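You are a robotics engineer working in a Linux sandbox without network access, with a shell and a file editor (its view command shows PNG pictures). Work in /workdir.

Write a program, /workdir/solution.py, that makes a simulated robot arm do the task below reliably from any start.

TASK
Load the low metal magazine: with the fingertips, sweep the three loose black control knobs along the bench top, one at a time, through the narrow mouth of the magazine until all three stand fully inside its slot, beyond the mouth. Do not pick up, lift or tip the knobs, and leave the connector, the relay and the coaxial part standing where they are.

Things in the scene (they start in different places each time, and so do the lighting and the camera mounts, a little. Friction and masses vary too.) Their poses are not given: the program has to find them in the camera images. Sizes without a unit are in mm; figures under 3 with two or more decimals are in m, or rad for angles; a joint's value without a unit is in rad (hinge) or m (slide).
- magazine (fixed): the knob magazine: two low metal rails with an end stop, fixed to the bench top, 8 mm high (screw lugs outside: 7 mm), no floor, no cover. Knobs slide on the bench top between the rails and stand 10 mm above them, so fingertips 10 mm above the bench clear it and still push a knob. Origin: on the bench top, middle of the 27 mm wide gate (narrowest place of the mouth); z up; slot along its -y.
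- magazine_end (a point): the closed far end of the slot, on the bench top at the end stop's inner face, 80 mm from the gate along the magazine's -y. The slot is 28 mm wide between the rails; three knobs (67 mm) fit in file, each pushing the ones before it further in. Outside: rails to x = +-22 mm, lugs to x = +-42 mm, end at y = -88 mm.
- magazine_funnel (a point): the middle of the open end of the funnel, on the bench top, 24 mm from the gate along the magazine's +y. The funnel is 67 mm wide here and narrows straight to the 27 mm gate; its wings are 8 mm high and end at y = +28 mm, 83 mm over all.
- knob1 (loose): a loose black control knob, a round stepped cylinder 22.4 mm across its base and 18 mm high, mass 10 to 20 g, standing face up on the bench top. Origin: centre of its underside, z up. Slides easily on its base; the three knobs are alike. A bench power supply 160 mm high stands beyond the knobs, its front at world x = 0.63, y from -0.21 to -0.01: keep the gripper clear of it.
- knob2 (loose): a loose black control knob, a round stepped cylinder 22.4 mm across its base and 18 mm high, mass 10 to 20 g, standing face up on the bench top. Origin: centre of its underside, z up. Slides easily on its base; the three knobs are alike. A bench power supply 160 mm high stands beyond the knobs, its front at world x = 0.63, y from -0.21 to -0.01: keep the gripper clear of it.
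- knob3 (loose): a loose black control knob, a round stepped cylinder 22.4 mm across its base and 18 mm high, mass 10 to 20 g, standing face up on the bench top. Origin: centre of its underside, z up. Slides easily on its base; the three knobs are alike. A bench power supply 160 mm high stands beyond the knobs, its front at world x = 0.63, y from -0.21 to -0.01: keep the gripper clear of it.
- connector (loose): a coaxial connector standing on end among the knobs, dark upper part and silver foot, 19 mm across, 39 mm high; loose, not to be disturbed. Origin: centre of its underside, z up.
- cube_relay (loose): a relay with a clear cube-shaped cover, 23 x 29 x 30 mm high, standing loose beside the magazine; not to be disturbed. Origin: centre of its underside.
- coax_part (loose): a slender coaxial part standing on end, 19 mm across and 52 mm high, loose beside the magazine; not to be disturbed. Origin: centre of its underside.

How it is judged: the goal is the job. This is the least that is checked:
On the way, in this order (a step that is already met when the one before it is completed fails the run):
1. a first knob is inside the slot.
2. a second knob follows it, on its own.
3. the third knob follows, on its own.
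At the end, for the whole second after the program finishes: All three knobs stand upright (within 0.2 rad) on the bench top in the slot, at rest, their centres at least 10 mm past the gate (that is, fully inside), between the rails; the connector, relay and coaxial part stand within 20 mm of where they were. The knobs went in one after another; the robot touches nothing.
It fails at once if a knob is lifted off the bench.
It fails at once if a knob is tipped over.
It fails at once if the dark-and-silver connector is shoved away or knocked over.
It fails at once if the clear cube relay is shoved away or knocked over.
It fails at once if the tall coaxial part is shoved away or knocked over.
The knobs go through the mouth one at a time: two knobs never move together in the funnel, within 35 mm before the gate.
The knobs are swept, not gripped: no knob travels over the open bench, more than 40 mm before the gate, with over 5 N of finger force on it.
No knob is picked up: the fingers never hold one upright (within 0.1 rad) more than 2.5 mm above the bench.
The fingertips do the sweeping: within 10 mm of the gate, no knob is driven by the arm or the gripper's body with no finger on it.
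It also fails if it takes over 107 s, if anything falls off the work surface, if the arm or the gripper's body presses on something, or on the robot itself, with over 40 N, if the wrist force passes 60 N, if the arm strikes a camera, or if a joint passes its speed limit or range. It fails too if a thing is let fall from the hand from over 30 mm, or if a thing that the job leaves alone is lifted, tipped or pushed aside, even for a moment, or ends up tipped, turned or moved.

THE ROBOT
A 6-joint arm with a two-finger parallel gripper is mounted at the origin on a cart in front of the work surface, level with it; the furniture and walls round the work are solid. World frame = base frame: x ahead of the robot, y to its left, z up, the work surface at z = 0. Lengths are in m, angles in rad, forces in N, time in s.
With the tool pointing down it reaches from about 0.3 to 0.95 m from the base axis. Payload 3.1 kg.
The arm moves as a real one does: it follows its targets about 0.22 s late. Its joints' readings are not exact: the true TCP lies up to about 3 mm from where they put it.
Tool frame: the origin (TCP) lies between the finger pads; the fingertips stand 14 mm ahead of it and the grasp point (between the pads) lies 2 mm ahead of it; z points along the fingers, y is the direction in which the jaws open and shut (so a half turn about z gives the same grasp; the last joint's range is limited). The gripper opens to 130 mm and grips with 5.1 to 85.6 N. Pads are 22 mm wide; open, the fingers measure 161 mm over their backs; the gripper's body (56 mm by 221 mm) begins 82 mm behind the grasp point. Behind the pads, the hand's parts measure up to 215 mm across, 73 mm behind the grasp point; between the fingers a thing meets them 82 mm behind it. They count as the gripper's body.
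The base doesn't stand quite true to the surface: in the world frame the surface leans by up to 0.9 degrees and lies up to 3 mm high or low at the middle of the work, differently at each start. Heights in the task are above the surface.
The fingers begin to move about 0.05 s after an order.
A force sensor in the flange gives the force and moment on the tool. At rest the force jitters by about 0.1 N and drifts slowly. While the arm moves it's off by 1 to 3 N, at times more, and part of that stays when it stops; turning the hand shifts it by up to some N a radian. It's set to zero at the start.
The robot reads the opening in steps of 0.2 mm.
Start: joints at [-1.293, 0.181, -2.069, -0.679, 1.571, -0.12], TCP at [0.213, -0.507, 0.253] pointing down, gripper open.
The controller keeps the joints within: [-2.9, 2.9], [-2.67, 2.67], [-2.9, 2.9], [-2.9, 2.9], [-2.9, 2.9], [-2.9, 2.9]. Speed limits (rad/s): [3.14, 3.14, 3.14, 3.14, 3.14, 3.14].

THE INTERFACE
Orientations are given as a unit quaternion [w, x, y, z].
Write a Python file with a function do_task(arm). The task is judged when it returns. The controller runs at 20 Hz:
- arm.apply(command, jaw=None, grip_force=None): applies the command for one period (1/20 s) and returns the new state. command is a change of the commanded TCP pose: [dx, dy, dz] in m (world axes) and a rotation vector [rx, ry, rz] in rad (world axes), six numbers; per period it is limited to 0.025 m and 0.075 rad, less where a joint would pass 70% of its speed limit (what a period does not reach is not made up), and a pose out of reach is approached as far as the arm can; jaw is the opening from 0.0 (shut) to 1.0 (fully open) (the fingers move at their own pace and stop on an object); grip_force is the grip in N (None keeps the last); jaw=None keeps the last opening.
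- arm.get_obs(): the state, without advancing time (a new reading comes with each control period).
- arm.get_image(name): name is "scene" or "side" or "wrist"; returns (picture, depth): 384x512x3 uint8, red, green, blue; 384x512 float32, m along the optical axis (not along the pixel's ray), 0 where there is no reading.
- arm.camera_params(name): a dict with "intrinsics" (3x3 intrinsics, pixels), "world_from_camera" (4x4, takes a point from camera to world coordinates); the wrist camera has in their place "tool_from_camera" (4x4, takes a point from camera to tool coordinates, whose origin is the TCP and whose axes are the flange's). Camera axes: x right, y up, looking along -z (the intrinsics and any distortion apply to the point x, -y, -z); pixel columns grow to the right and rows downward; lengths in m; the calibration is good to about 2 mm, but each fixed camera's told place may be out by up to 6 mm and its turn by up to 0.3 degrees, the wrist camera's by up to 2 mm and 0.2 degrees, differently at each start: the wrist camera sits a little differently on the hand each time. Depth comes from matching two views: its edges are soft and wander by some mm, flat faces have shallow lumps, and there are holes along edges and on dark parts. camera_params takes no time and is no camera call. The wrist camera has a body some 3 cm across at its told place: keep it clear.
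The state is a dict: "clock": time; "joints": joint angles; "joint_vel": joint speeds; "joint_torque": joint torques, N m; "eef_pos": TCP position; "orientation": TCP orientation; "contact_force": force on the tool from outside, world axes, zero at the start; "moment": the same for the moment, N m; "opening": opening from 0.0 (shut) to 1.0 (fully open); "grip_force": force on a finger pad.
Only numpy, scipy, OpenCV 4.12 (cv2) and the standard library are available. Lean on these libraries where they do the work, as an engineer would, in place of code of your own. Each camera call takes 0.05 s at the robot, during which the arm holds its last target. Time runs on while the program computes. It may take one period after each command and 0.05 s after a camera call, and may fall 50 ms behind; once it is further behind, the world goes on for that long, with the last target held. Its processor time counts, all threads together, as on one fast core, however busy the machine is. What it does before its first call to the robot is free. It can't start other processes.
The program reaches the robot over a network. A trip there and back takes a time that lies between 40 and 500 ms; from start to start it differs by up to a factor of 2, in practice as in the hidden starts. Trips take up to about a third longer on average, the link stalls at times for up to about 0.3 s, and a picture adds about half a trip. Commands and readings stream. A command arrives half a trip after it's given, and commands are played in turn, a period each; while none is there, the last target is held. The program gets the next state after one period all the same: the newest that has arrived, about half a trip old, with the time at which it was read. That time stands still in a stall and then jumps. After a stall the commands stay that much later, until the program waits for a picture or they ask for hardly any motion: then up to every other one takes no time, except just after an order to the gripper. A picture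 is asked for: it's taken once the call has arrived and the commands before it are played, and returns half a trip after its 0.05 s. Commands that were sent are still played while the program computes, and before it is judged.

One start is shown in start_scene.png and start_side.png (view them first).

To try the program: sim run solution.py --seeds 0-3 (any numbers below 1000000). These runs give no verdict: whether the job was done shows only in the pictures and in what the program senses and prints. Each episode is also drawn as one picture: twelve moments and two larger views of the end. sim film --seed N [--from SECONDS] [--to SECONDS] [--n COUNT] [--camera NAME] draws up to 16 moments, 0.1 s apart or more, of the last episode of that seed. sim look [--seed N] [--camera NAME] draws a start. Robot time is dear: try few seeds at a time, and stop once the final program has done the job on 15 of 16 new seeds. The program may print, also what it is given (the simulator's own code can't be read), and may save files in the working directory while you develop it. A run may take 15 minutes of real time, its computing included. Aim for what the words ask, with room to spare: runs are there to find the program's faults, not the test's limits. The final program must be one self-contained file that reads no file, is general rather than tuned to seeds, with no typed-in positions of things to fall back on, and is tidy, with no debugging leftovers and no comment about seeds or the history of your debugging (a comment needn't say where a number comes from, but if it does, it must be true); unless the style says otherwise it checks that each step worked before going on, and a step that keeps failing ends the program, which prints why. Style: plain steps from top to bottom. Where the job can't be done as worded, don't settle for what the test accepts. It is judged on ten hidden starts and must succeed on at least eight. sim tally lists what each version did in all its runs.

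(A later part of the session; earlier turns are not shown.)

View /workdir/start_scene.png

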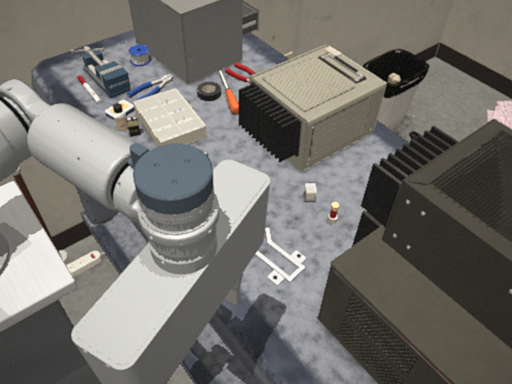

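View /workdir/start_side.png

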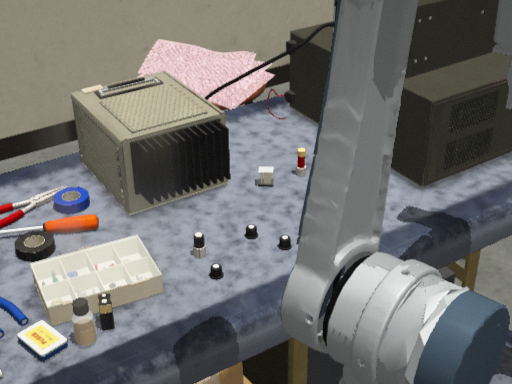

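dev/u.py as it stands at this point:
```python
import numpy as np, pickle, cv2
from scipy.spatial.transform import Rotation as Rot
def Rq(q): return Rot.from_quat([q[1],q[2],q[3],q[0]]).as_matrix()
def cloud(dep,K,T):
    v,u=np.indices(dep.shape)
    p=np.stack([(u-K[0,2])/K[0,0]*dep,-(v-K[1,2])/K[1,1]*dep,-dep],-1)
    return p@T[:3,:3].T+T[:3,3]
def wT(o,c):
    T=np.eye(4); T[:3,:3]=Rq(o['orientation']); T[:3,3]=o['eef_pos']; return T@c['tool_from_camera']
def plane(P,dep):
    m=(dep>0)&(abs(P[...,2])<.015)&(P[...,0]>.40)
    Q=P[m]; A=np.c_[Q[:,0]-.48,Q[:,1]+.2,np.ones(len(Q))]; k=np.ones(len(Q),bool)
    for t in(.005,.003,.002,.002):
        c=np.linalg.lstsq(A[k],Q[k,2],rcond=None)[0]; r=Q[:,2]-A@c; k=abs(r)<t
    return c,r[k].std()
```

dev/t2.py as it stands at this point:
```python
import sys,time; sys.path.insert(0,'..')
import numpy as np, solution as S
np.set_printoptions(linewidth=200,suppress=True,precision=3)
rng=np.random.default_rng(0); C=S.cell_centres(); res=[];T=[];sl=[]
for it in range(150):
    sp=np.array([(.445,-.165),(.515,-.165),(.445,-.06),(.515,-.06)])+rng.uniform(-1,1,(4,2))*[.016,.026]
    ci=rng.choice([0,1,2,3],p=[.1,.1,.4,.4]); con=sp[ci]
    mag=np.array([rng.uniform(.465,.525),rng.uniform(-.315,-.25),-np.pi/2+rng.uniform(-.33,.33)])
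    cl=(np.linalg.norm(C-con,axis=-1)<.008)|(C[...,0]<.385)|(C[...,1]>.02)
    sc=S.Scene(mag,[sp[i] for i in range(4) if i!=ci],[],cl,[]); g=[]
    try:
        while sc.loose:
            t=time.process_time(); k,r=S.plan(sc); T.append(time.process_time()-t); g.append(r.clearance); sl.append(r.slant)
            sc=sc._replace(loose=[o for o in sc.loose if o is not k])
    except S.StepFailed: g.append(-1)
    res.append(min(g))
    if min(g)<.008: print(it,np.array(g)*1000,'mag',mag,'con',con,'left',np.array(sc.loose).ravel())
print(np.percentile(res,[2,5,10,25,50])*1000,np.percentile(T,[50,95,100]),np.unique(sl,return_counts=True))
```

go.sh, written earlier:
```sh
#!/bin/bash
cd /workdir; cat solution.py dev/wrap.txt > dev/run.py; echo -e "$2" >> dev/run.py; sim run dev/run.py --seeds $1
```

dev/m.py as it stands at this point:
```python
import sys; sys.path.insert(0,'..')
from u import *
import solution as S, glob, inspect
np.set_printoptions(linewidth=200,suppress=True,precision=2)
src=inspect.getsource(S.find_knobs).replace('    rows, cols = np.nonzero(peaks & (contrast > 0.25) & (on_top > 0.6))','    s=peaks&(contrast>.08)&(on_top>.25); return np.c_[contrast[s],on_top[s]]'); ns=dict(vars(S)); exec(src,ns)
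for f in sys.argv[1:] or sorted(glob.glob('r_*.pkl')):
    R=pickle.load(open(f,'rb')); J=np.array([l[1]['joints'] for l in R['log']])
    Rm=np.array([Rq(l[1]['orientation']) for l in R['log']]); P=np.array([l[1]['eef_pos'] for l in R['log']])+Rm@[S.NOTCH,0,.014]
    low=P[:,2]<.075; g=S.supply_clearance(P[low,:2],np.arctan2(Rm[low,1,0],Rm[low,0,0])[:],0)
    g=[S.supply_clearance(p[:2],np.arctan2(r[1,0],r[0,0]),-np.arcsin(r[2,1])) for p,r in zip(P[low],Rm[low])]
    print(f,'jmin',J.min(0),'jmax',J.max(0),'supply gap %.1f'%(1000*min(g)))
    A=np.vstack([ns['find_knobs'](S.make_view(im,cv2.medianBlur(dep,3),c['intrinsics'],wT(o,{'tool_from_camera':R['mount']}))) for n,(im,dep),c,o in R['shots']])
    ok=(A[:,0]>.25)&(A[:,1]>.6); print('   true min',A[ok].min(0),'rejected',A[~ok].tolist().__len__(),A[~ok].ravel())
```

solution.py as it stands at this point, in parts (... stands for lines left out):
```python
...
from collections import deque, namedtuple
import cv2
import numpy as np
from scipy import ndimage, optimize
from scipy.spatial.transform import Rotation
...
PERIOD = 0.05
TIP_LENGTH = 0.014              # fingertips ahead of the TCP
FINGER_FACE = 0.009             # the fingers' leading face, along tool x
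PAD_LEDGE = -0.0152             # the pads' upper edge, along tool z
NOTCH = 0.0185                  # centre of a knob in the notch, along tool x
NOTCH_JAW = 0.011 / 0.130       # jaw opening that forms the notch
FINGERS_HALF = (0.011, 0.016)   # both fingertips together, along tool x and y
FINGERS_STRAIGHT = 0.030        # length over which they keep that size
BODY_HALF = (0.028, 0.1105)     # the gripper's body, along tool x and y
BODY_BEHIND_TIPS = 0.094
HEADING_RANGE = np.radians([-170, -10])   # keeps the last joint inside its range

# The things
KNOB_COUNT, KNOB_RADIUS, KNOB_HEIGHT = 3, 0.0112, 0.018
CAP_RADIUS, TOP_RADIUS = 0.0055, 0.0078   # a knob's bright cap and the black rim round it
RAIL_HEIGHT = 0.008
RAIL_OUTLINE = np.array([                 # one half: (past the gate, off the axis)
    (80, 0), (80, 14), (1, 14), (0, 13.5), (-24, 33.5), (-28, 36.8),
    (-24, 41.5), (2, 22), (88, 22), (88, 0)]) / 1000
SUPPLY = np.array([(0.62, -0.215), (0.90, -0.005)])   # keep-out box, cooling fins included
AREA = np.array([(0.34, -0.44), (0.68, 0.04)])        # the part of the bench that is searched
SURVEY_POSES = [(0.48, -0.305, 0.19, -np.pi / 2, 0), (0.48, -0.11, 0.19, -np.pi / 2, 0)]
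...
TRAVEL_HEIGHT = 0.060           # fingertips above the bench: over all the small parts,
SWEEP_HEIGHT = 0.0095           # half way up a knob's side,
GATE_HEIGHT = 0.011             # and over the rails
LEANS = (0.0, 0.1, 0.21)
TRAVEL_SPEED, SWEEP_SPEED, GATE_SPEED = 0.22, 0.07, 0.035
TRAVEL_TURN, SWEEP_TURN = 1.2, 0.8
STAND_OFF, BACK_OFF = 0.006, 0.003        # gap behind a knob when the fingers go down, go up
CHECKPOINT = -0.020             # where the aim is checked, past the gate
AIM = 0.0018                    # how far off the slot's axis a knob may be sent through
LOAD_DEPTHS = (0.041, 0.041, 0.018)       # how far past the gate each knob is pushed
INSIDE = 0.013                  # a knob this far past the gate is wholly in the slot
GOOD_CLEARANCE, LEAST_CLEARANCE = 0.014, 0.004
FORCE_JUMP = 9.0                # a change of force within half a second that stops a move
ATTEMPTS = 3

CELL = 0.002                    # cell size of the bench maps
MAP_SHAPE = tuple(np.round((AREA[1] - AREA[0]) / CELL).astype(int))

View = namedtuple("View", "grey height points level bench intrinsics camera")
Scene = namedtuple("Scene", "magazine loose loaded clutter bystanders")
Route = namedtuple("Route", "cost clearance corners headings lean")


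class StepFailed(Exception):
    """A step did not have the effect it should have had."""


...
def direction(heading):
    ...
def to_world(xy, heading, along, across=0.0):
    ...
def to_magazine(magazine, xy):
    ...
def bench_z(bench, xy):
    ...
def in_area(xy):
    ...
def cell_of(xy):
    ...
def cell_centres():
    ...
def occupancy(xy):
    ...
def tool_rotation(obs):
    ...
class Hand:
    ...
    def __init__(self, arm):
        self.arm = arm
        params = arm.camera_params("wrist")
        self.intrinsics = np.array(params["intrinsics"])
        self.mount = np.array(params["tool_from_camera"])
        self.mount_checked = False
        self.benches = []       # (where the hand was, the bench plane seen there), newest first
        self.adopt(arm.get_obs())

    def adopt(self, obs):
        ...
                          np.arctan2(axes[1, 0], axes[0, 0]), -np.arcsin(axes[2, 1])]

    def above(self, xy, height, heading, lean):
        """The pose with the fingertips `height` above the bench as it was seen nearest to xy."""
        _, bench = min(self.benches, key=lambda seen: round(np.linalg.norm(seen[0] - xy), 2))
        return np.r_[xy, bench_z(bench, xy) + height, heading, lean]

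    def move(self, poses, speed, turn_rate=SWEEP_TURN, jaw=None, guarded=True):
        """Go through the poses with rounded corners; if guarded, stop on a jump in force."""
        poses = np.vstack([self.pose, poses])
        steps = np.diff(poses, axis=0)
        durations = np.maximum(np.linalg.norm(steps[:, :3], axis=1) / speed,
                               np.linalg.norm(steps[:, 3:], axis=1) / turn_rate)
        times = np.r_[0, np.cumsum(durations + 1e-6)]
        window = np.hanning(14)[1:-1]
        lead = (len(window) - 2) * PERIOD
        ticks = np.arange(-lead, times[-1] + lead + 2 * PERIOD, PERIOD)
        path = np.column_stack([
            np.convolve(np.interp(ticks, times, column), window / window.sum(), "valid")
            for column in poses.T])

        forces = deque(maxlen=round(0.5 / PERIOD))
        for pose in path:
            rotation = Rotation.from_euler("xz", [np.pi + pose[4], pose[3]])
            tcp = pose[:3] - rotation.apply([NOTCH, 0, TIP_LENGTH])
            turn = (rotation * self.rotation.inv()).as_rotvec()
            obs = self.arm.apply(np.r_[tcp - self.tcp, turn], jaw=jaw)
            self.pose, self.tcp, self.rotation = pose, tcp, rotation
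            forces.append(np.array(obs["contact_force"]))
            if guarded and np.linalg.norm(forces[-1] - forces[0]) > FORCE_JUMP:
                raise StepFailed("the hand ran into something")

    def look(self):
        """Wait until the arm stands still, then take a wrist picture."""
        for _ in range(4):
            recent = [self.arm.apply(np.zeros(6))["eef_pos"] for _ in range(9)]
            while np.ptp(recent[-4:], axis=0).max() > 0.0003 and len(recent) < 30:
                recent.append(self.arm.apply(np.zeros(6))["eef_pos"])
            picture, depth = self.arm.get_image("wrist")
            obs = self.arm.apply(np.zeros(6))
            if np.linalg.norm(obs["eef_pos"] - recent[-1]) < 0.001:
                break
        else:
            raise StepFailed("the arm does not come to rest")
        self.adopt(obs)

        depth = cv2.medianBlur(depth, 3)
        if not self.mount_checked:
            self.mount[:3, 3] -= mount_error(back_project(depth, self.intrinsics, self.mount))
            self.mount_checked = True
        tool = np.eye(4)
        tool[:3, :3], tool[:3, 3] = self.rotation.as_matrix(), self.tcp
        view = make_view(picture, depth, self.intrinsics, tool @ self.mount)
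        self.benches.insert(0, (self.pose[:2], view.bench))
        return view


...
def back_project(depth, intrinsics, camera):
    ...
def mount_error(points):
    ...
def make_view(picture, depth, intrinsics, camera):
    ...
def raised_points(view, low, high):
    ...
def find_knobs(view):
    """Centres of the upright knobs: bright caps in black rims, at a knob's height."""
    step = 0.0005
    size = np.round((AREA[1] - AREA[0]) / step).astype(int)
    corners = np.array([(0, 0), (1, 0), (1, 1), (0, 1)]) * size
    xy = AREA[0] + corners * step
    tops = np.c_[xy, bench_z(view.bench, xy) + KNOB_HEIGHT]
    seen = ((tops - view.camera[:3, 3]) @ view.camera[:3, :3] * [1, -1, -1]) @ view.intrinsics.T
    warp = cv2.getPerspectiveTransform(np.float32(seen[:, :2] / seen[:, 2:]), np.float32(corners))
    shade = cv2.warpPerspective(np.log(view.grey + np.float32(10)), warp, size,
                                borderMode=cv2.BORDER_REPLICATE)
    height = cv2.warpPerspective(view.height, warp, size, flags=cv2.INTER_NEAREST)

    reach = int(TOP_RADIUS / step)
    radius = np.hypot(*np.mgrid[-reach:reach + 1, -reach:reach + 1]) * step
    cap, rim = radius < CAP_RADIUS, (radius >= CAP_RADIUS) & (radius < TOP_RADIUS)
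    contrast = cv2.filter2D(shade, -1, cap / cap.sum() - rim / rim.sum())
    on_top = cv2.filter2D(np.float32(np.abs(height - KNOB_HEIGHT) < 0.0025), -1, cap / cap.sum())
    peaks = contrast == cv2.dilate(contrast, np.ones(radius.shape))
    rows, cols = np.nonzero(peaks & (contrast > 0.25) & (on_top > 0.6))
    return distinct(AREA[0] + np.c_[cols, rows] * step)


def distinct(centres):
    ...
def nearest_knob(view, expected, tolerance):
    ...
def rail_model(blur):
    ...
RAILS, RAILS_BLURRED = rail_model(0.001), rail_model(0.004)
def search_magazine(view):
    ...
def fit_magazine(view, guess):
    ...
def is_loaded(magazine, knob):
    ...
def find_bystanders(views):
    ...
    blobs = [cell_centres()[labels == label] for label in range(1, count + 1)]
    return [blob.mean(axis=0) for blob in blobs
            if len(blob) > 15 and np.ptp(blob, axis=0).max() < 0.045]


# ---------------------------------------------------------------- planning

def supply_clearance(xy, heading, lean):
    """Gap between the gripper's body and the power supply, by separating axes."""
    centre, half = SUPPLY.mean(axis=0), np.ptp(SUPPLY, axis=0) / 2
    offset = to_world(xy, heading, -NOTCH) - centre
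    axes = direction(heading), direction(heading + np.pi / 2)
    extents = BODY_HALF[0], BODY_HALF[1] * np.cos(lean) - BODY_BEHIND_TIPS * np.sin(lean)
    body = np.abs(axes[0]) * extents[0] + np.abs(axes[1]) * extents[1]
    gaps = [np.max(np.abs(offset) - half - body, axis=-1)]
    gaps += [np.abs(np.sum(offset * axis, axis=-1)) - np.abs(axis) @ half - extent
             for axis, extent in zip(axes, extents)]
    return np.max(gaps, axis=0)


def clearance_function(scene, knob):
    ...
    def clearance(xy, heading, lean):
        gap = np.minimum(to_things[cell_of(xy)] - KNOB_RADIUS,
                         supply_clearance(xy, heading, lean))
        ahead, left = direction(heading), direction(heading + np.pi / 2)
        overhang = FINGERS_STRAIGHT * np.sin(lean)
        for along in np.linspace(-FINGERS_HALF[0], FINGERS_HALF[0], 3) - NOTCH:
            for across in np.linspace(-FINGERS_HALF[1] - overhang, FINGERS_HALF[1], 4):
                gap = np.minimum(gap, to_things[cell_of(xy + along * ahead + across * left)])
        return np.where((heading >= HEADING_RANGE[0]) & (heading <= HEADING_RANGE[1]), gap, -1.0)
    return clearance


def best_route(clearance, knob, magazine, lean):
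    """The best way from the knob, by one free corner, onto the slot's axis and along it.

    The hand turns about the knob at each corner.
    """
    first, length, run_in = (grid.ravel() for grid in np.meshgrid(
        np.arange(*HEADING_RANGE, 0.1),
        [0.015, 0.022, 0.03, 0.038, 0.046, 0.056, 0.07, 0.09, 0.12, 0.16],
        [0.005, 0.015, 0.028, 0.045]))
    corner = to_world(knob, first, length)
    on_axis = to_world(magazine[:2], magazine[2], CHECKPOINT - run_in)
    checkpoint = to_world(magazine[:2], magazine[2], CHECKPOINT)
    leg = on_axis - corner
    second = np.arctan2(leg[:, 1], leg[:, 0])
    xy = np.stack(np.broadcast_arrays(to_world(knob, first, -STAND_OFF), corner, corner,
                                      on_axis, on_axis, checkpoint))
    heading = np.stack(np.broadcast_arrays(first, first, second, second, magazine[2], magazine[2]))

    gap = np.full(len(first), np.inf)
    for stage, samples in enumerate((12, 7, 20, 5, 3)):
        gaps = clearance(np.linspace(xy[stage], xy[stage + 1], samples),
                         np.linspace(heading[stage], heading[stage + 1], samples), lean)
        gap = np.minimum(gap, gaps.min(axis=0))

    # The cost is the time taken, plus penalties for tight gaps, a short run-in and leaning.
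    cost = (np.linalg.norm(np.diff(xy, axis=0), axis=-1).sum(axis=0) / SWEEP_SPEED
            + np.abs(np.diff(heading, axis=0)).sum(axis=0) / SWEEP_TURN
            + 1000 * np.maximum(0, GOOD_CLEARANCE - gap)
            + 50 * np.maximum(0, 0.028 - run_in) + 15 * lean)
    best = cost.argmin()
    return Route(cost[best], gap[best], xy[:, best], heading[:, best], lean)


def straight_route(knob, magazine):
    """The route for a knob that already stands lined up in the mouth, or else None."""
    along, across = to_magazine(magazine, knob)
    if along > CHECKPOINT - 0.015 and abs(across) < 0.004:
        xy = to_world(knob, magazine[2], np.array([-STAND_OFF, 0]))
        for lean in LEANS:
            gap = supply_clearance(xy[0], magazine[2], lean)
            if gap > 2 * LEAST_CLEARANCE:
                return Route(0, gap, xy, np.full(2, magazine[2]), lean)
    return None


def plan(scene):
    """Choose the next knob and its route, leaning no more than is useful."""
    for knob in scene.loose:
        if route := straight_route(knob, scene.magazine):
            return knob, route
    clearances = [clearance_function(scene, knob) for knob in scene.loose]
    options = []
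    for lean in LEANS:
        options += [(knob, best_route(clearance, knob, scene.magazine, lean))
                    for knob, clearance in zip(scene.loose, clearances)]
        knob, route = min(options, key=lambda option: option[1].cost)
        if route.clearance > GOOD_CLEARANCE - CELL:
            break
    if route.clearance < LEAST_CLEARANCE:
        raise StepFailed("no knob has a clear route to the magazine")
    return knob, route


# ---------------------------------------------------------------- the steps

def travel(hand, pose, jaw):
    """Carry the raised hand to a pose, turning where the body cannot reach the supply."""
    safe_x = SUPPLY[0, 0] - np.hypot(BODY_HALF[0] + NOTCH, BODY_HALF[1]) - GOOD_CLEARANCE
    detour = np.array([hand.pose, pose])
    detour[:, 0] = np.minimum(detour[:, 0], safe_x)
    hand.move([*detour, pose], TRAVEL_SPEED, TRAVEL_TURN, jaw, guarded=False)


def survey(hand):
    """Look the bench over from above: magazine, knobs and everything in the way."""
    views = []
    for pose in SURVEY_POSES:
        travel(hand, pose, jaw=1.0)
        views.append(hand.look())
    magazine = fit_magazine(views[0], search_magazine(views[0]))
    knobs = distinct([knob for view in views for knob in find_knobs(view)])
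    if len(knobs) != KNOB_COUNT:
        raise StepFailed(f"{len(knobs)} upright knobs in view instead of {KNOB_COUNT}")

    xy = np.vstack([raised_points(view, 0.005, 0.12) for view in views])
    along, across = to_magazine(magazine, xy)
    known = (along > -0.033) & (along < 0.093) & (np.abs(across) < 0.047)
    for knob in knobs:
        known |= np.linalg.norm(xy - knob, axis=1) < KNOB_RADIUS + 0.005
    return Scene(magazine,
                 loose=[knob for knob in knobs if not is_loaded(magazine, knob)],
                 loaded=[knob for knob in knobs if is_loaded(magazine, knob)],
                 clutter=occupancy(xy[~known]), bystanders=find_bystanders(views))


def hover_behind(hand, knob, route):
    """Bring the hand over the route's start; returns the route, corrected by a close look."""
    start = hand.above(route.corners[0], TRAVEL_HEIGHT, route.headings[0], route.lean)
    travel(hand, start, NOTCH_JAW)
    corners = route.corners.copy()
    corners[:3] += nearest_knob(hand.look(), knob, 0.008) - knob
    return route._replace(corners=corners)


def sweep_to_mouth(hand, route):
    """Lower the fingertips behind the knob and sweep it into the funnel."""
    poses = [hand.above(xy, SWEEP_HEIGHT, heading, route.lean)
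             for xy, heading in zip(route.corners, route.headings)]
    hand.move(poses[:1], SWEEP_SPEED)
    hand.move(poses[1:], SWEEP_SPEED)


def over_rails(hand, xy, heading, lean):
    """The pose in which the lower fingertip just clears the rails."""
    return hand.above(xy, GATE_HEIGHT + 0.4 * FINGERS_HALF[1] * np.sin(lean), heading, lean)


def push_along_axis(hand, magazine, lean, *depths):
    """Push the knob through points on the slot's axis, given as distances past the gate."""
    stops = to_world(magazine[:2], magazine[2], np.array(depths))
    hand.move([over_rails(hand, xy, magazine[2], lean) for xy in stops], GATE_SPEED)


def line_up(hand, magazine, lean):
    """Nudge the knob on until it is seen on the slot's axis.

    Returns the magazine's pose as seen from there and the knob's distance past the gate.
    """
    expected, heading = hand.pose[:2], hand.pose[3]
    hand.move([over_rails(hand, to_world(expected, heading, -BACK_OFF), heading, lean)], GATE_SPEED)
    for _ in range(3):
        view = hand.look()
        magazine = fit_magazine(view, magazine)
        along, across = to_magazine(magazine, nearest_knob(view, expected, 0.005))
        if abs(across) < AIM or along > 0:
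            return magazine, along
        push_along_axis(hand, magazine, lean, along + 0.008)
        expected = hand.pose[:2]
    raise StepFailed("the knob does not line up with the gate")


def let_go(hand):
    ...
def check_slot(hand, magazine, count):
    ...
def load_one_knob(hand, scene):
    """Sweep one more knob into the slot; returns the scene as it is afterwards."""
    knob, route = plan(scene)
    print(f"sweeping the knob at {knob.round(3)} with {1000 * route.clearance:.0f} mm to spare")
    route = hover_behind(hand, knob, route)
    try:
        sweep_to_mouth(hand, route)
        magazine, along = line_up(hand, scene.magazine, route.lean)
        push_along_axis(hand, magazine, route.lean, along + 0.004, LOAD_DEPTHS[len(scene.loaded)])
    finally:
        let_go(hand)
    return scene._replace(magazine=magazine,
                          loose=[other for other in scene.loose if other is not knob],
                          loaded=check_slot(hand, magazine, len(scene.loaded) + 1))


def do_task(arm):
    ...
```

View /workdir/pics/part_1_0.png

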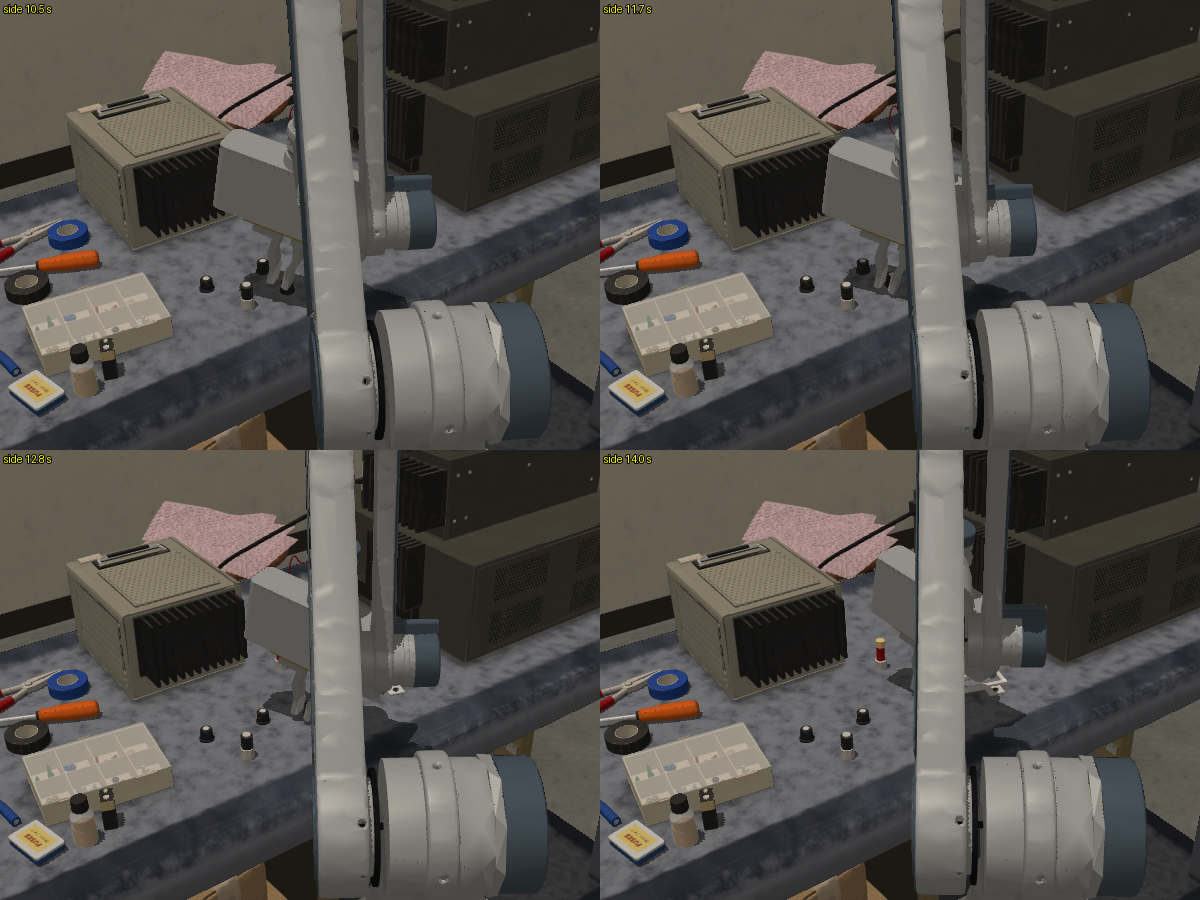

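```bash
cd /workdir; python3 - <<'E'
s=open('solution.py').read()
def rep(a,b,n=1):
    global s
    assert s.count(a)==n,(s.count(a),a); s=s.replace(a,b)
rep("np.radians([-170, -10])","np.radians([-166, -10])")
rep("(contrast > 0.25) & (on_top > 0.6)","(contrast > 0.35) & (on_top > 0.75)")
rep('"cost clearance corners headings lean"','"cost clearance corners headings lean height"')
# jaw kept by the hand
rep("        self.mount_checked = False\n","        self.mount_checked = False\n        self.jaw = 1.0\n")
rep("turn_rate=SWEEP_TURN, jaw=None, guarded","turn_rate=SWEEP_TURN, guarded")
rep("turn], jaw=jaw)","turn], jaw=self.jaw)")
rep('''    def look(self):''','''    def hold(self):
        """Stay put for one period; returns the new state."""
        return self.arm.apply(np.zeros(6), jaw=self.jaw)

    def look(self):''')
rep("self.arm.apply(np.zeros(6))","self.hold()",3)
rep("def travel(hand, pose, jaw)","def travel(hand, pose)")
rep("TRAVEL_TURN, jaw, guarded","TRAVEL_TURN, guarded")
rep("        travel(hand, pose, jaw=1.0)\n","        travel(hand, pose)\n        hand.jaw = 1.0      # open fingers are out of the camera's way\n")
rep("    travel(hand, start, NOTCH_JAW)\n","    hand.jaw = NOTCH_JAW\n    travel(hand, start)\n")
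# heights
rep("heading[:, best], lean)","heading[:, best], lean, SWEEP_HEIGHT)")
a=s.index("def straight_route"); b=s.index("def plan(")
s=s[:a]+'''def route_from_funnel(knob, magazine):
    """A straight route on to the slot's axis for a knob left in the funnel, or else None."""
    along, across = to_magazine(magazine, knob)
    if not (CHECKPOINT - 0.015 < along <= INSIDE and abs(across) < 0.010):
        return None
    on_axis = to_world(magazine[:2], magazine[2], max(along, CHECKPOINT) + 0.006)
    heading = magazine[2] - np.clip(np.arctan2(across, 0.012), -0.5, 0.5)
    xy = np.array([to_world(knob, heading, -STAND_OFF), knob, on_axis])
    headings = np.array([heading, heading, magazine[2]])
    for lean in LEANS:
        gap = supply_clearance(xy, headings, lean).min()
        if gap > 2 * LEAST_CLEARANCE:
            return Route(0, gap, xy, headings, lean, height_over_rails(lean))
    return None


'''+s[b:]
rep("straight_route(","route_from_funnel(")
rep('''def supply_clearance(''','''def height_over_rails(lean):
    """Fingertip height in the magazine; leaning lowers one finger, so it adds to it."""
    return GATE_HEIGHT + 0.4 * FINGERS_HALF[1] * np.sin(lean)


def supply_clearance(''')
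rep("hand.above(xy, SWEEP_HEIGHT, heading, route.lean)","hand.above(xy, route.height, heading, route.lean)")
a=s.index("def over_rails(hand"); b=s.index("def push_along_axis")
s=s[:a]+s[b:]
rep("    hand.move([over_rails(hand, xy, magazine[2], lean) for xy in stops], GATE_SPEED)",
"    hand.move([hand.above(xy, height_over_rails(lean), magazine[2], lean) for xy in stops],\n              GATE_SPEED)")
rep('''    """Nudge the knob on until it is seen on the slot's axis.
''','''    """Raise the fingertips over the rails and nudge the knob on until it is on the slot's axis.
''')
rep("    hand.move([over_rails(hand, to_world(expected, heading, -BACK_OFF), heading, lean)], GATE_SPEED)\n",
"    behind = to_world(expected, heading, -BACK_OFF)\n    hand.move([hand.above(behind, height_over_rails(lean), heading, lean)], GATE_SPEED)\n")
open('solution.py','w').write(s)
E
cd dev; cat > inj.txt <<'E'
LEANS=(0.21,)
_lu=line_up; _n=[0]
def line_up(hand,magazine,lean):
    _n[0]+=1
    if _n[0]==1:
        hand.move([hand.above(to_world(magazine[:2],magazine[2],-0.012,0.005),SWEEP_HEIGHT,magazine[2]+.4,lean)],GATE_SPEED)
        raise StepFailed('injected: knob left off axis')
    return _lu(hand,magazine,lean)
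_pa=push_along_axis; _k=[0]
def push_along_axis(hand,m,lean,*d):
    if d[-1]==LOAD_DEPTHS[2] and not _k[0]: _k[0]=1; d=(d[0],0.004)
    _pa(hand,m,lean,*d)
E
./go.sh 1 "$(cat inj.txt)"; python3 m.py $(ls r_*.pkl|tail -1); python3 plot.py
```

View /workdir/dev/a.png

```text
seed 1: ran (82.16 s, 3.67 s of it while the program computed)
  peaks (forces smoothed over 0.04 s; joint_speed as a share of its limit): {'wrist_N': 2.18, 'joint_speed': 0.36}
  printed:
       mount [-0.08 -1.73  0.49]
       t=6.5 mag [ 502.9 -261.8  -74.3] notch in mag [-151.7   18.7] knobs [[-68.1, 32.3]]
       t=6.8 lean 0.21 [[520.0, -184.0], [504.0, -197.0], [490.0, -216.0]] [-143. -126.  -74.]
    sweeping the knob at [ 0.516 -0.188] with 15 mm to spare
       t=9.4 knob rel notch [5.6 1.4] tip h 60.8
    attempt 1 failed: injected: knob left off axis
       t=21.6 mag [ 503.  -261.9  -74.3] notch in mag [-151.7   18.6] knobs [[-9.3, 3.6]]
       t=21.8 lean 0.21 [[504.0, -246.0], [504.0, -252.0], [504.0, -252.0]] [-91. -91. -74.]
    sweeping the knob at [ 0.504 -0.252] with 27 mm to spare
       t=24.3 knob rel notch [ 6.  -0.1] tip h 60.3
       t=28.3 mag [ 502.  -261.2  -74.3] notch in mag [-6.1  1.2] knobs [[-3.3, 0.4]]
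       t=28.5 knob rel notch [ 2.8 -0.8] tip h 12.6
       t=32.9 mag [ 502.1 -261.6  -74.4] notch in mag [37.5  0.1] knobs [[40.7, -0.6]]
    1 in the slot, [41] mm past the gate
       t=33.1 lean 0.21 [[436.0, -164.0], [451.0, -179.0], [489.0, -215.0]] [-46. -44. -74.]
    sweeping the knob at [ 0.44  -0.168] with 14 mm to spare
       t=35.5 knob rel notch [ 3.9 -0.5] tip h 60.8
       t=41.2 mag [ 502.  -261.   -74.2] notch in mag [-23.2   0.3] knobs [[40.9, -0.7], [-20.0, -1.1]]
       t=41.3 knob rel notch [ 3.1 -1.4] tip h 12.5
       t=46.2 mag [ 502.1 -261.8  -74.3] notch in mag [37.1  0.2] knobs [[62.4, -0.5], [40.1, -0.5]]
    2 in the slot, [40, 62] mm past the gate
       t=46.4 lean 0.21 [[439.0, -34.0], [445.0, -54.0], [489.0, -215.0]] [-74. -75. -74.]
    sweeping the knob at [ 0.44 -0.04] with 14 mm to spare
       t=49.3 knob rel notch [ 4.7 -0.7] tip h 60.2
       t=56.0 mag [ 502.  -261.1  -74.1] notch in mag [-23.2   0.1] knobs [[40.9, -0.2], [-20.0, -0.5]]
       t=56.2 knob rel notch [ 3.2 -0.6] tip h 12.3
       t=60.0 mag [ 502.2 -261.8  -74.2] notch in mag [ 0.2 -0. ] knobs [[62.5, -0.2], [40.2, -0.1], [3.6, -0.7]]
    attempt 2 failed: 2 knobs stand in the slot instead of 3
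       t=65.2 mag [ 502.9 -262.   -74.3] notch in mag [-151.9   18.7] knobs [[63.2, -0.5], [40.9, -0.5], [3.9, -1.0]]
       t=65.4 lean 0.21 [[501.0, -260.0], [503.0, -266.0], [503.0, -266.0]] [-70. -70. -74.]
    sweeping the knob at [ 0.503 -0.266] with 37 mm to spare
       t=68.0 knob rel notch [ 6.  -0.8] tip h 60.1
       t=71.7 mag [ 502.  -261.6  -74.2] notch in mag [6.9 0.4] knobs [[62.7, -0.1], [40.3, -0.5], [9.7, -0.1]]
       t=71.8 knob rel notch [ 2.8 -0.5] tip h 12.4
       t=75.3 mag [ 502.3 -261.8  -74.4] notch in mag [14.7 -0.1] knobs [[62.4, -0.1], [40.1, -0.1], [17.5, -1.0]]
    3 in the slot, [18, 40, 62] mm past the gate
       t=80.5 mag [ 503.  -262.1  -74.4] notch in mag [-151.9   18.3] knobs [[63.1, -0.5], [40.3, -0.4], [18.3, -1.0]]
    magazine loaded; the 3 other parts were seen to shift by [0.  0.5 0.4] mm
    /workdir/dev/r_1799221863411.pkl
seed 1 drawn, picture: /workdir/pics/film_10_1.png
1 run
r_1799221863411.pkl jmin [-1.29  0.16 -2.76 -2.35  1.46 -0.12] jmax [-0.25  0.97 -2.07 -0.68  1.78  2.11] supply gap 13.1
21
Traceback (most recent call last):
  File "/workdir/dev/m.py", line 12, in <module>
    A=np.vstack([ns['find_knobs'](S.make_view(im,cv2.medianBlur(dep,3),c['intrinsics'],wT(o,{'tool_from_camera':R['mount']}))) for n,(im,dep),c,o in R['shots']])
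ValueError: all the input array dimensions except for the concatenation axis must match exactly, but along dimension 1, the array at index 0 has size 2 and the array at index 15 has size 0
```

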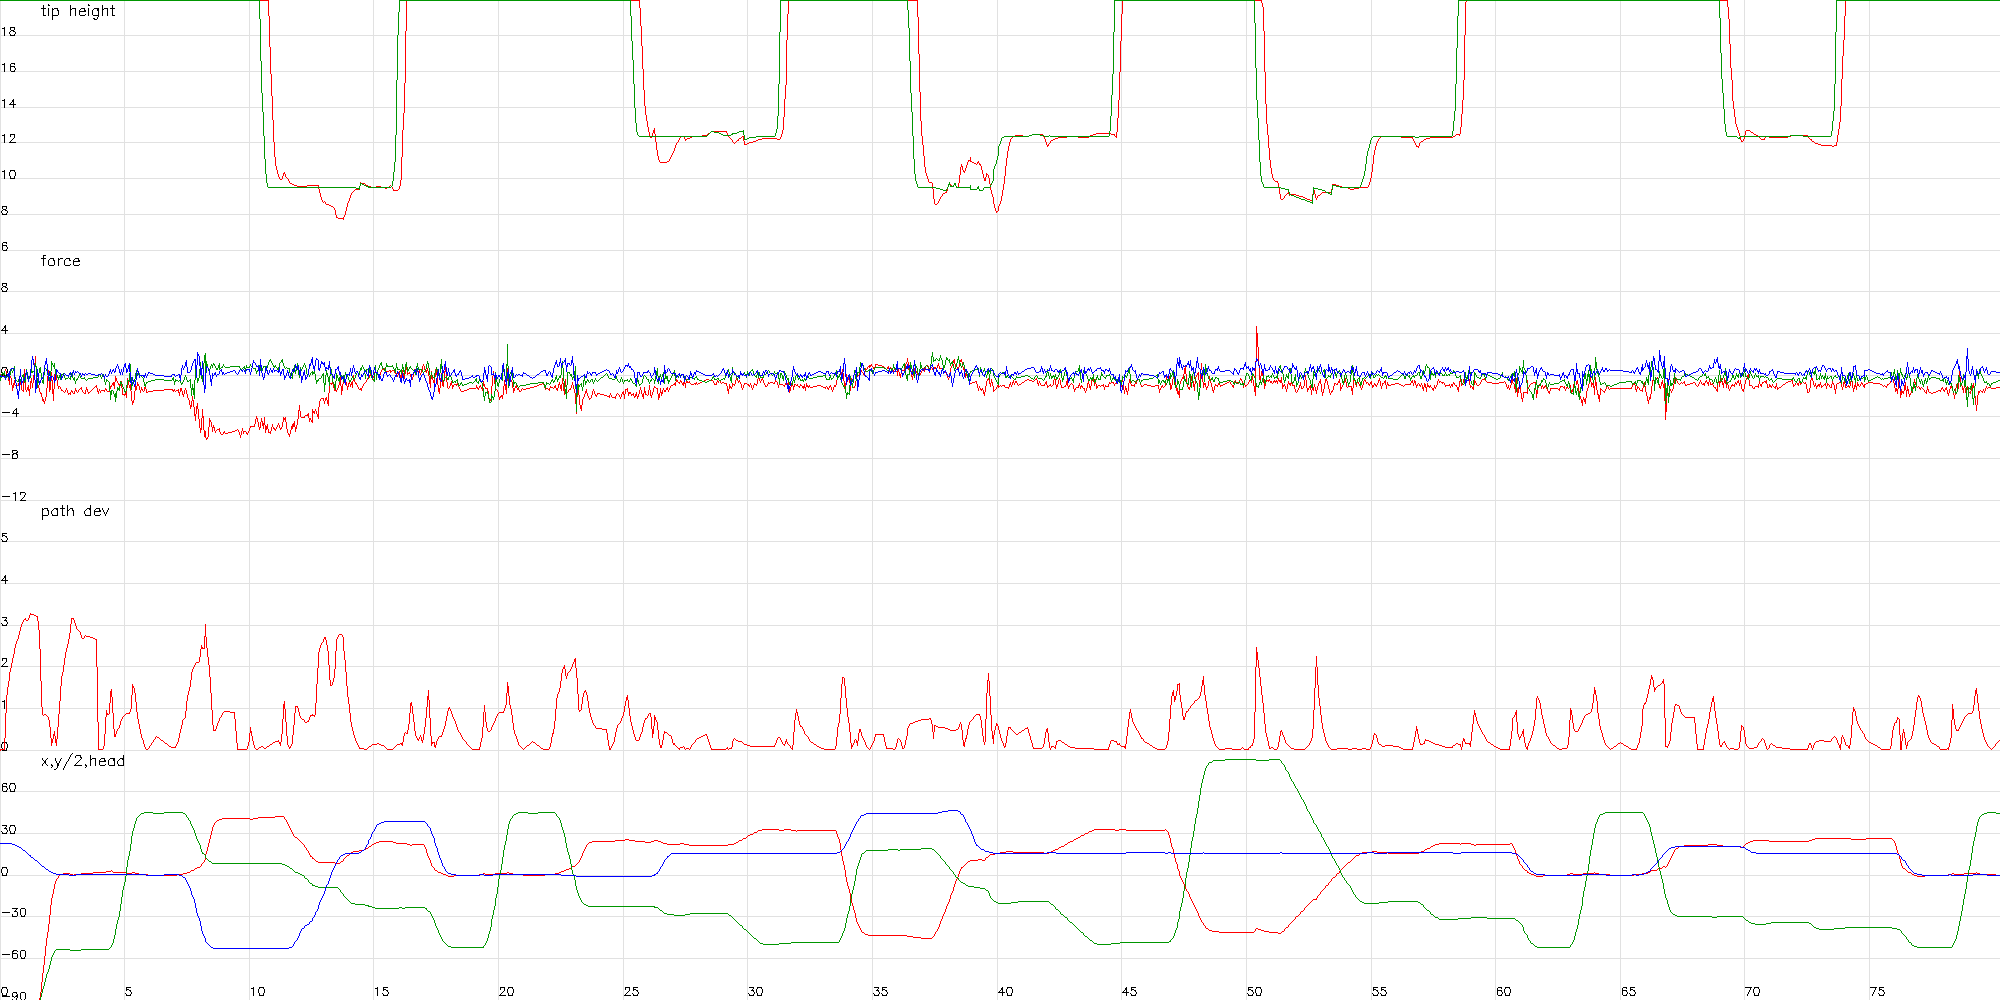

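```bash
cd /workdir/dev; python3 - <<'E'
from u import *
np.set_printoptions(linewidth=220,suppress=True,precision=3)
R=pickle.load(open('r_1799221863411.pkl','rb'))
for c,o,p,b in R['log']:
    if 49.9<o['clock']<51.5: print('%.2f'%o['clock'],(o['eef_pos']*1000).round(1),o['joints'][1:4],o['joint_vel'][1:4],o['joint_torque'].round(1),o['contact_force'].round(1))
E
```

```text
49.92 [431.1 -17.3  74.1] [ 0.716 -2.76  -2.089] [ 0.078 -0.008 -0.082] [  1.9 -16.6  -2.   -5.8  -0.    0.2] [-0.8 -0.6  1. ]
49.97 [431.1 -17.3  73.2] [ 0.721 -2.761 -2.094] [ 0.119 -0.011 -0.124] [  2.1 -16.4  -2.1  -5.8  -0.    0.3] [-1.1 -0.3  1.2]
50.02 [431.1 -17.3  71.6] [ 0.73  -2.761 -2.103] [ 0.172 -0.013 -0.185] [  1.9 -16.4  -2.2  -5.8  -0.1   0.3] [-1.   0.1  0.6]
50.07 [431.1 -17.2  70.2] [ 0.738 -2.762 -2.112] [ 0.209 -0.014 -0.224] [  1.8 -16.7  -2.3  -5.7  -0.1   0.3] [-0.8  0.   0.8]
50.11 [431.  -17.2  68.4] [ 0.747 -2.762 -2.121] [ 0.225 -0.015 -0.231] [  1.9 -17.4  -2.4  -5.8  -0.1   0.3] [-0.5 -0.2  0.4]
50.15 [431.  -17.1  66.6] [ 0.756 -2.763 -2.131] [ 0.25  -0.013 -0.266] [  1.8 -17.1  -2.6  -5.7  -0.1   0.3] [-0.4 -0.5  0.7]
50.22 [431.  -17.   63.2] [ 0.775 -2.764 -2.151] [ 0.295 -0.015 -0.308] [  1.8 -17.4  -2.8  -5.8  -0.1   0.3] [-0.7 -0.5  0.1]
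50.25 [430.9 -17.   61.3] [ 0.785 -2.764 -2.161] [ 0.311 -0.011 -0.32 ] [  1.8 -17.7  -2.9  -5.8  -0.1   0.3] [-0.2  0.1  0.7]
50.32 [431.3 -17.   57.3] [ 0.806 -2.764 -2.183] [ 0.335  0.02  -0.345] [  1.8 -18.2  -2.9  -5.9  -0.1   0.3] [-1.3 -0.1  0.4]
50.37 [432.5 -17.3  54.3] [ 0.823 -2.762 -2.2  ] [ 0.342  0.071 -0.349] [  1.8 -18.6  -3.   -5.9  -0.1   0.3] [-2.  -0.4  0.9]
50.39 [433.5 -17.5  52.8] [ 0.832 -2.76  -2.209] [ 0.349  0.013 -0.386] [  1.9 -18.8  -3.7  -5.7  -0.1   0.3] [ 4.7 -1.1  1.6]
50.48 [433.1 -17.5  47.1] [ 0.861 -2.761 -2.239] [ 0.348 -0.009 -0.37 ] [  1.9 -19.5  -3.4  -5.7  -0.1   0.3] [ 2.  -1.2  1.3]
50.52 [432.9 -17.5  44.2] [ 0.875 -2.761 -2.253] [ 0.342  0.014 -0.343] [  1.9 -19.8  -3.1  -5.9  -0.1   0.3] [-0.3 -0.8  0.8]
50.57 [432.7 -17.5  40.9] [ 0.892 -2.761 -2.269] [ 0.33   0.005 -0.325] [  1.9 -20.2  -2.9  -5.9  -0.1   0.3] [-0.6 -0.5  1.1]
50.62 [432.4 -17.4  37.7] [ 0.908 -2.761 -2.285] [ 0.306 -0.006 -0.295] [  1.9 -20.7  -2.5  -5.9  -0.2   0.3] [ 0.4 -0.9  0.8]
50.67 [432.1 -17.4  34.3] [ 0.925 -2.761 -2.301] [ 0.264 -0.006 -0.254] [  1.9 -21.2  -3.3  -5.9  -0.1   0.3] [-0.2 -0.1  0.1]
50.73 [431.8 -17.4  31.9] [ 0.937 -2.761 -2.313] [ 0.228 -0.002 -0.215] [  2.  -21.4  -3.9  -5.9  -0.1   0.3] [-1.3 -0.8  1. ]
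50.77 [431.5 -17.4  29.8] [ 0.947 -2.761 -2.323] [ 0.182 -0.003 -0.176] [  1.9 -21.5  -4.4  -6.   -0.1   0.3] [-0.9 -0.8  0.5]
50.83 [431.3 -17.5  28.2] [ 0.955 -2.761 -2.331] [ 0.141  0.    -0.136] [  1.9 -21.5  -5.   -5.9  -0.1   0.3] [-0.5 -0.2  0.4]
50.88 [431.2 -17.4  27. ] [ 0.961 -2.761 -2.337] [ 0.102 -0.001 -0.102] [  2.  -21.4  -5.5  -5.9  -0.1   0.3] [-0.6 -0.1  0.5]
50.92 [431.  -17.2  26.1] [ 0.966 -2.761 -2.341] [ 0.074 -0.007 -0.071] [  1.9 -21.3  -5.4  -5.9  -0.1   0.3] [-0.4 -0.2  0.6]
50.97 [430.9 -17.   25.6] [ 0.968 -2.762 -2.343] [ 0.051 -0.006 -0.047] [  1.9 -21.1  -5.3  -5.9  -0.1   0.3] [-0.7 -0.1  0.9]
51.02 [430.7 -16.8  25.2] [ 0.97  -2.762 -2.346] [ 0.034 -0.005 -0.033] [  1.9 -20.9  -5.3  -5.9  -0.    0.3] [-0.6 -0.2  0.8]
51.07 [430.6 -16.7  25. ] [ 0.972 -2.762 -2.347] [ 0.021 -0.004 -0.02 ] [  1.8 -20.8  -5.4  -5.9  -0.1   0.3] [-0.8  0.1  0.6]
51.12 [430.5 -16.6  24.8] [ 0.973 -2.762 -2.348] [ 0.007 -0.002 -0.002] [  1.  -20.8  -5.3  -5.9  -0.    0.1] [-0.6 -0.3  0.2]
51.17 [430.5 -16.6  24.7] [ 0.973 -2.762 -2.348] [-0.002  0.002  0.001] [ -1.4 -21.   -4.6  -5.5   0.   -0.3] [-0.7 -0.3  0.8]
51.22 [430.5 -16.7  24.7] [ 0.973 -2.762 -2.348] [ 0.001  0.003 -0.001] [ -2.  -23.7  -3.6  -4.8   0.1  -0.3] [-0.6 -0.1  0.3]
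51.24 [430.5 -16.7  24.7] [ 0.973 -2.762 -2.348] [-0.001  0.001 -0.002] [ -2.  -26.   -2.8  -4.    0.2  -0.3] [-0.8 -0.3  0.2]
51.29 [430.3 -16.9  24.6] [ 0.973 -2.762 -2.347] [-0.    -0.002  0.05 ] [ -2.  -31.4  -0.3  -3.2   0.5  -0.3] [-0.3  0.5  0.6]
51.38 [430.3 -18.6  23.8] [ 0.971 -2.76  -2.34 ] [-0.041  0.043  0.1  ] [ -1.8 -32.1  -0.1  -3.4   0.4  -0.3] [-0.7  0.9  0.3]
51.41 [430.6 -20.   23.7] [ 0.969 -2.759 -2.336] [-0.057  0.05   0.116] [ -2.1 -32.   -0.1  -3.4   0.4  -0.3] [-0.3  0.3  0.3]
51.47 [431.5 -22.8  23.8] [ 0.965 -2.756 -2.329] [-0.071  0.059  0.135] [ -2.2 -31.8  -0.   -3.3   0.4  -0.3] [-1.2  0.5  0.4]
```

```bash
cd /workdir; python3 - <<'E'
s=open('solution.py').read()
def rep(a,b,n=1):
    global s
    assert s.count(a)==n,(s.count(a),a); s=s.replace(a,b)
rep('corners headings lean height"','corners headings leans height"')
rep("FORCE_JUMP =","# Short of this x the upright hand can turn freely without nearing the power supply.\nFREE_X = SUPPLY[0, 0] - np.hypot(BODY_HALF[0] + NOTCH, BODY_HALF[1]) - GOOD_CLEARANCE\nFORCE_JUMP =")
rep("    safe_x = SUPPLY[0, 0] - np.hypot(BODY_HALF[0] + NOTCH, BODY_HALF[1]) - GOOD_CLEARANCE\n","")
rep("safe_x","FREE_X")
rep('''    extents = BODY_HALF[0], BODY_HALF[1] * np.cos(lean) - BODY_BEHIND_TIPS * np.sin(lean)
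    body = np.abs(axes[0]) * extents[0] + np.abs(axes[1]) * extents[1]
''','''    extents = BODY_HALF[0], BODY_HALF[1] * np.cos(lean) - BODY_BEHIND_TIPS * np.sin(lean)
    body = np.abs(axes[0]) * extents[0] + np.abs(axes[1]) * np.expand_dims(extents[1], -1)
''')
rep("to_things[cell_of(xy + along * ahead + across * left)])","to_things[cell_of(xy + along * ahead + across * left)])")
rep("overhang = FINGERS_STRAIGHT * np.sin(lean)","overhang = FINGERS_STRAIGHT * np.sin(lean)[..., None]")
rep("    The hand turns about the knob at each corner.\n","    The hand turns about the knob at each corner, and leans only at corners beyond FREE_X.\n")
rep('''magazine[2], magazine[2]))

''','''magazine[2], magazine[2]))
    leans = np.where(xy[..., 0] > FREE_X, lean, 0.0)
    leans[-1] = leans[-2]

''')
rep('''        gaps = clearance(np.linspace(xy[stage], xy[stage + 1], samples),
                         np.linspace(heading[stage], heading[stage + 1], samples), lean)
''','''        gaps = clearance(*(np.linspace(values[stage], values[stage + 1], samples)
                           for values in (xy, heading, leans)))
''')
rep("heading[:, best], lean, SWEEP_HEIGHT","heading[:, best], leans[:, best], SWEEP_HEIGHT")
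rep("Route(0, gap, xy, headings, lean, ","Route(0, gap, xy, headings, np.full(3, lean), ")
rep("route.headings[0], route.lean)","route.headings[0], route.leans[0])")
rep('''heading, route.lean)
             for xy, heading in zip(route.corners, route.headings)]''','''heading, lean)
             for xy, heading, lean in zip(route.corners, route.headings, route.leans)]''')
rep("    route = hover_behind(hand, knob, route)\n","    lean, depth = route.leans[-1], LOAD_DEPTHS[len(scene.loaded)]\n    route = hover_behind(hand, knob, route)\n")
rep("scene.magazine, route.lean)","scene.magazine, lean)")
rep("route.lean, along + 0.004, LOAD_DEPTHS[len(scene.loaded)])","lean, along + 0.004, depth)")
open('solution.py','w').write(s)
E
cd dev; sed -i 's/r\.lean,/r.leans[[0,1,-1]],/' wrap.txt; sed -i 's/contrast > 0.25) & (on_top > 0.6/contrast > 0.35) \& (on_top > 0.75/; s/A\[:,0\]>.25)&(A\[:,1\]>.6)/A[:,0]>.35)\&(A[:,1]>.75)/' m.py
sed -i 's/r.slant/r.leans.max()/; s/\[.016,.026\]/[.014,.025]/; s/.465,.525/.465,.52/; s/-.315,-.25)/-.315,-.255)/' t2.py; OMP_NUM_THREADS=1 python3 t2.py
```

```text
0 [-1000] mag [ 0.516 -0.266 -1.899] con [ 0.454 -0.039] left [ 0.449 -0.177  0.502 -0.189  0.518 -0.049]
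32 [-1000] mag [ 0.515 -0.266 -1.783] con [ 0.524 -0.047] left [ 0.455 -0.149  0.512 -0.167  0.454 -0.051]
59 [4.211 4.199 4.211] mag [ 0.517 -0.267 -1.82 ] con [ 0.528 -0.049] left []
80 [8.371 8.371 5.212] mag [ 0.517 -0.277 -1.752] con [ 0.506 -0.044] left []
81 [5.62 5.62 5.62] mag [ 0.511 -0.264 -1.83 ] con [ 0.52  -0.067] left []
123 [7.835 7.665 7.752] mag [ 0.515 -0.279 -1.836] con [ 0.444 -0.057] left []
131 [5.785 5.785 5.785] mag [ 0.519 -0.281 -1.679] con [ 0.448 -0.167] left []
[ 5.192  8.052 10.224 12.09  13.962] [0.089 0.265 0.285] (array([0.  , 0.1 , 0.21]), array([256,  77, 111]))
```

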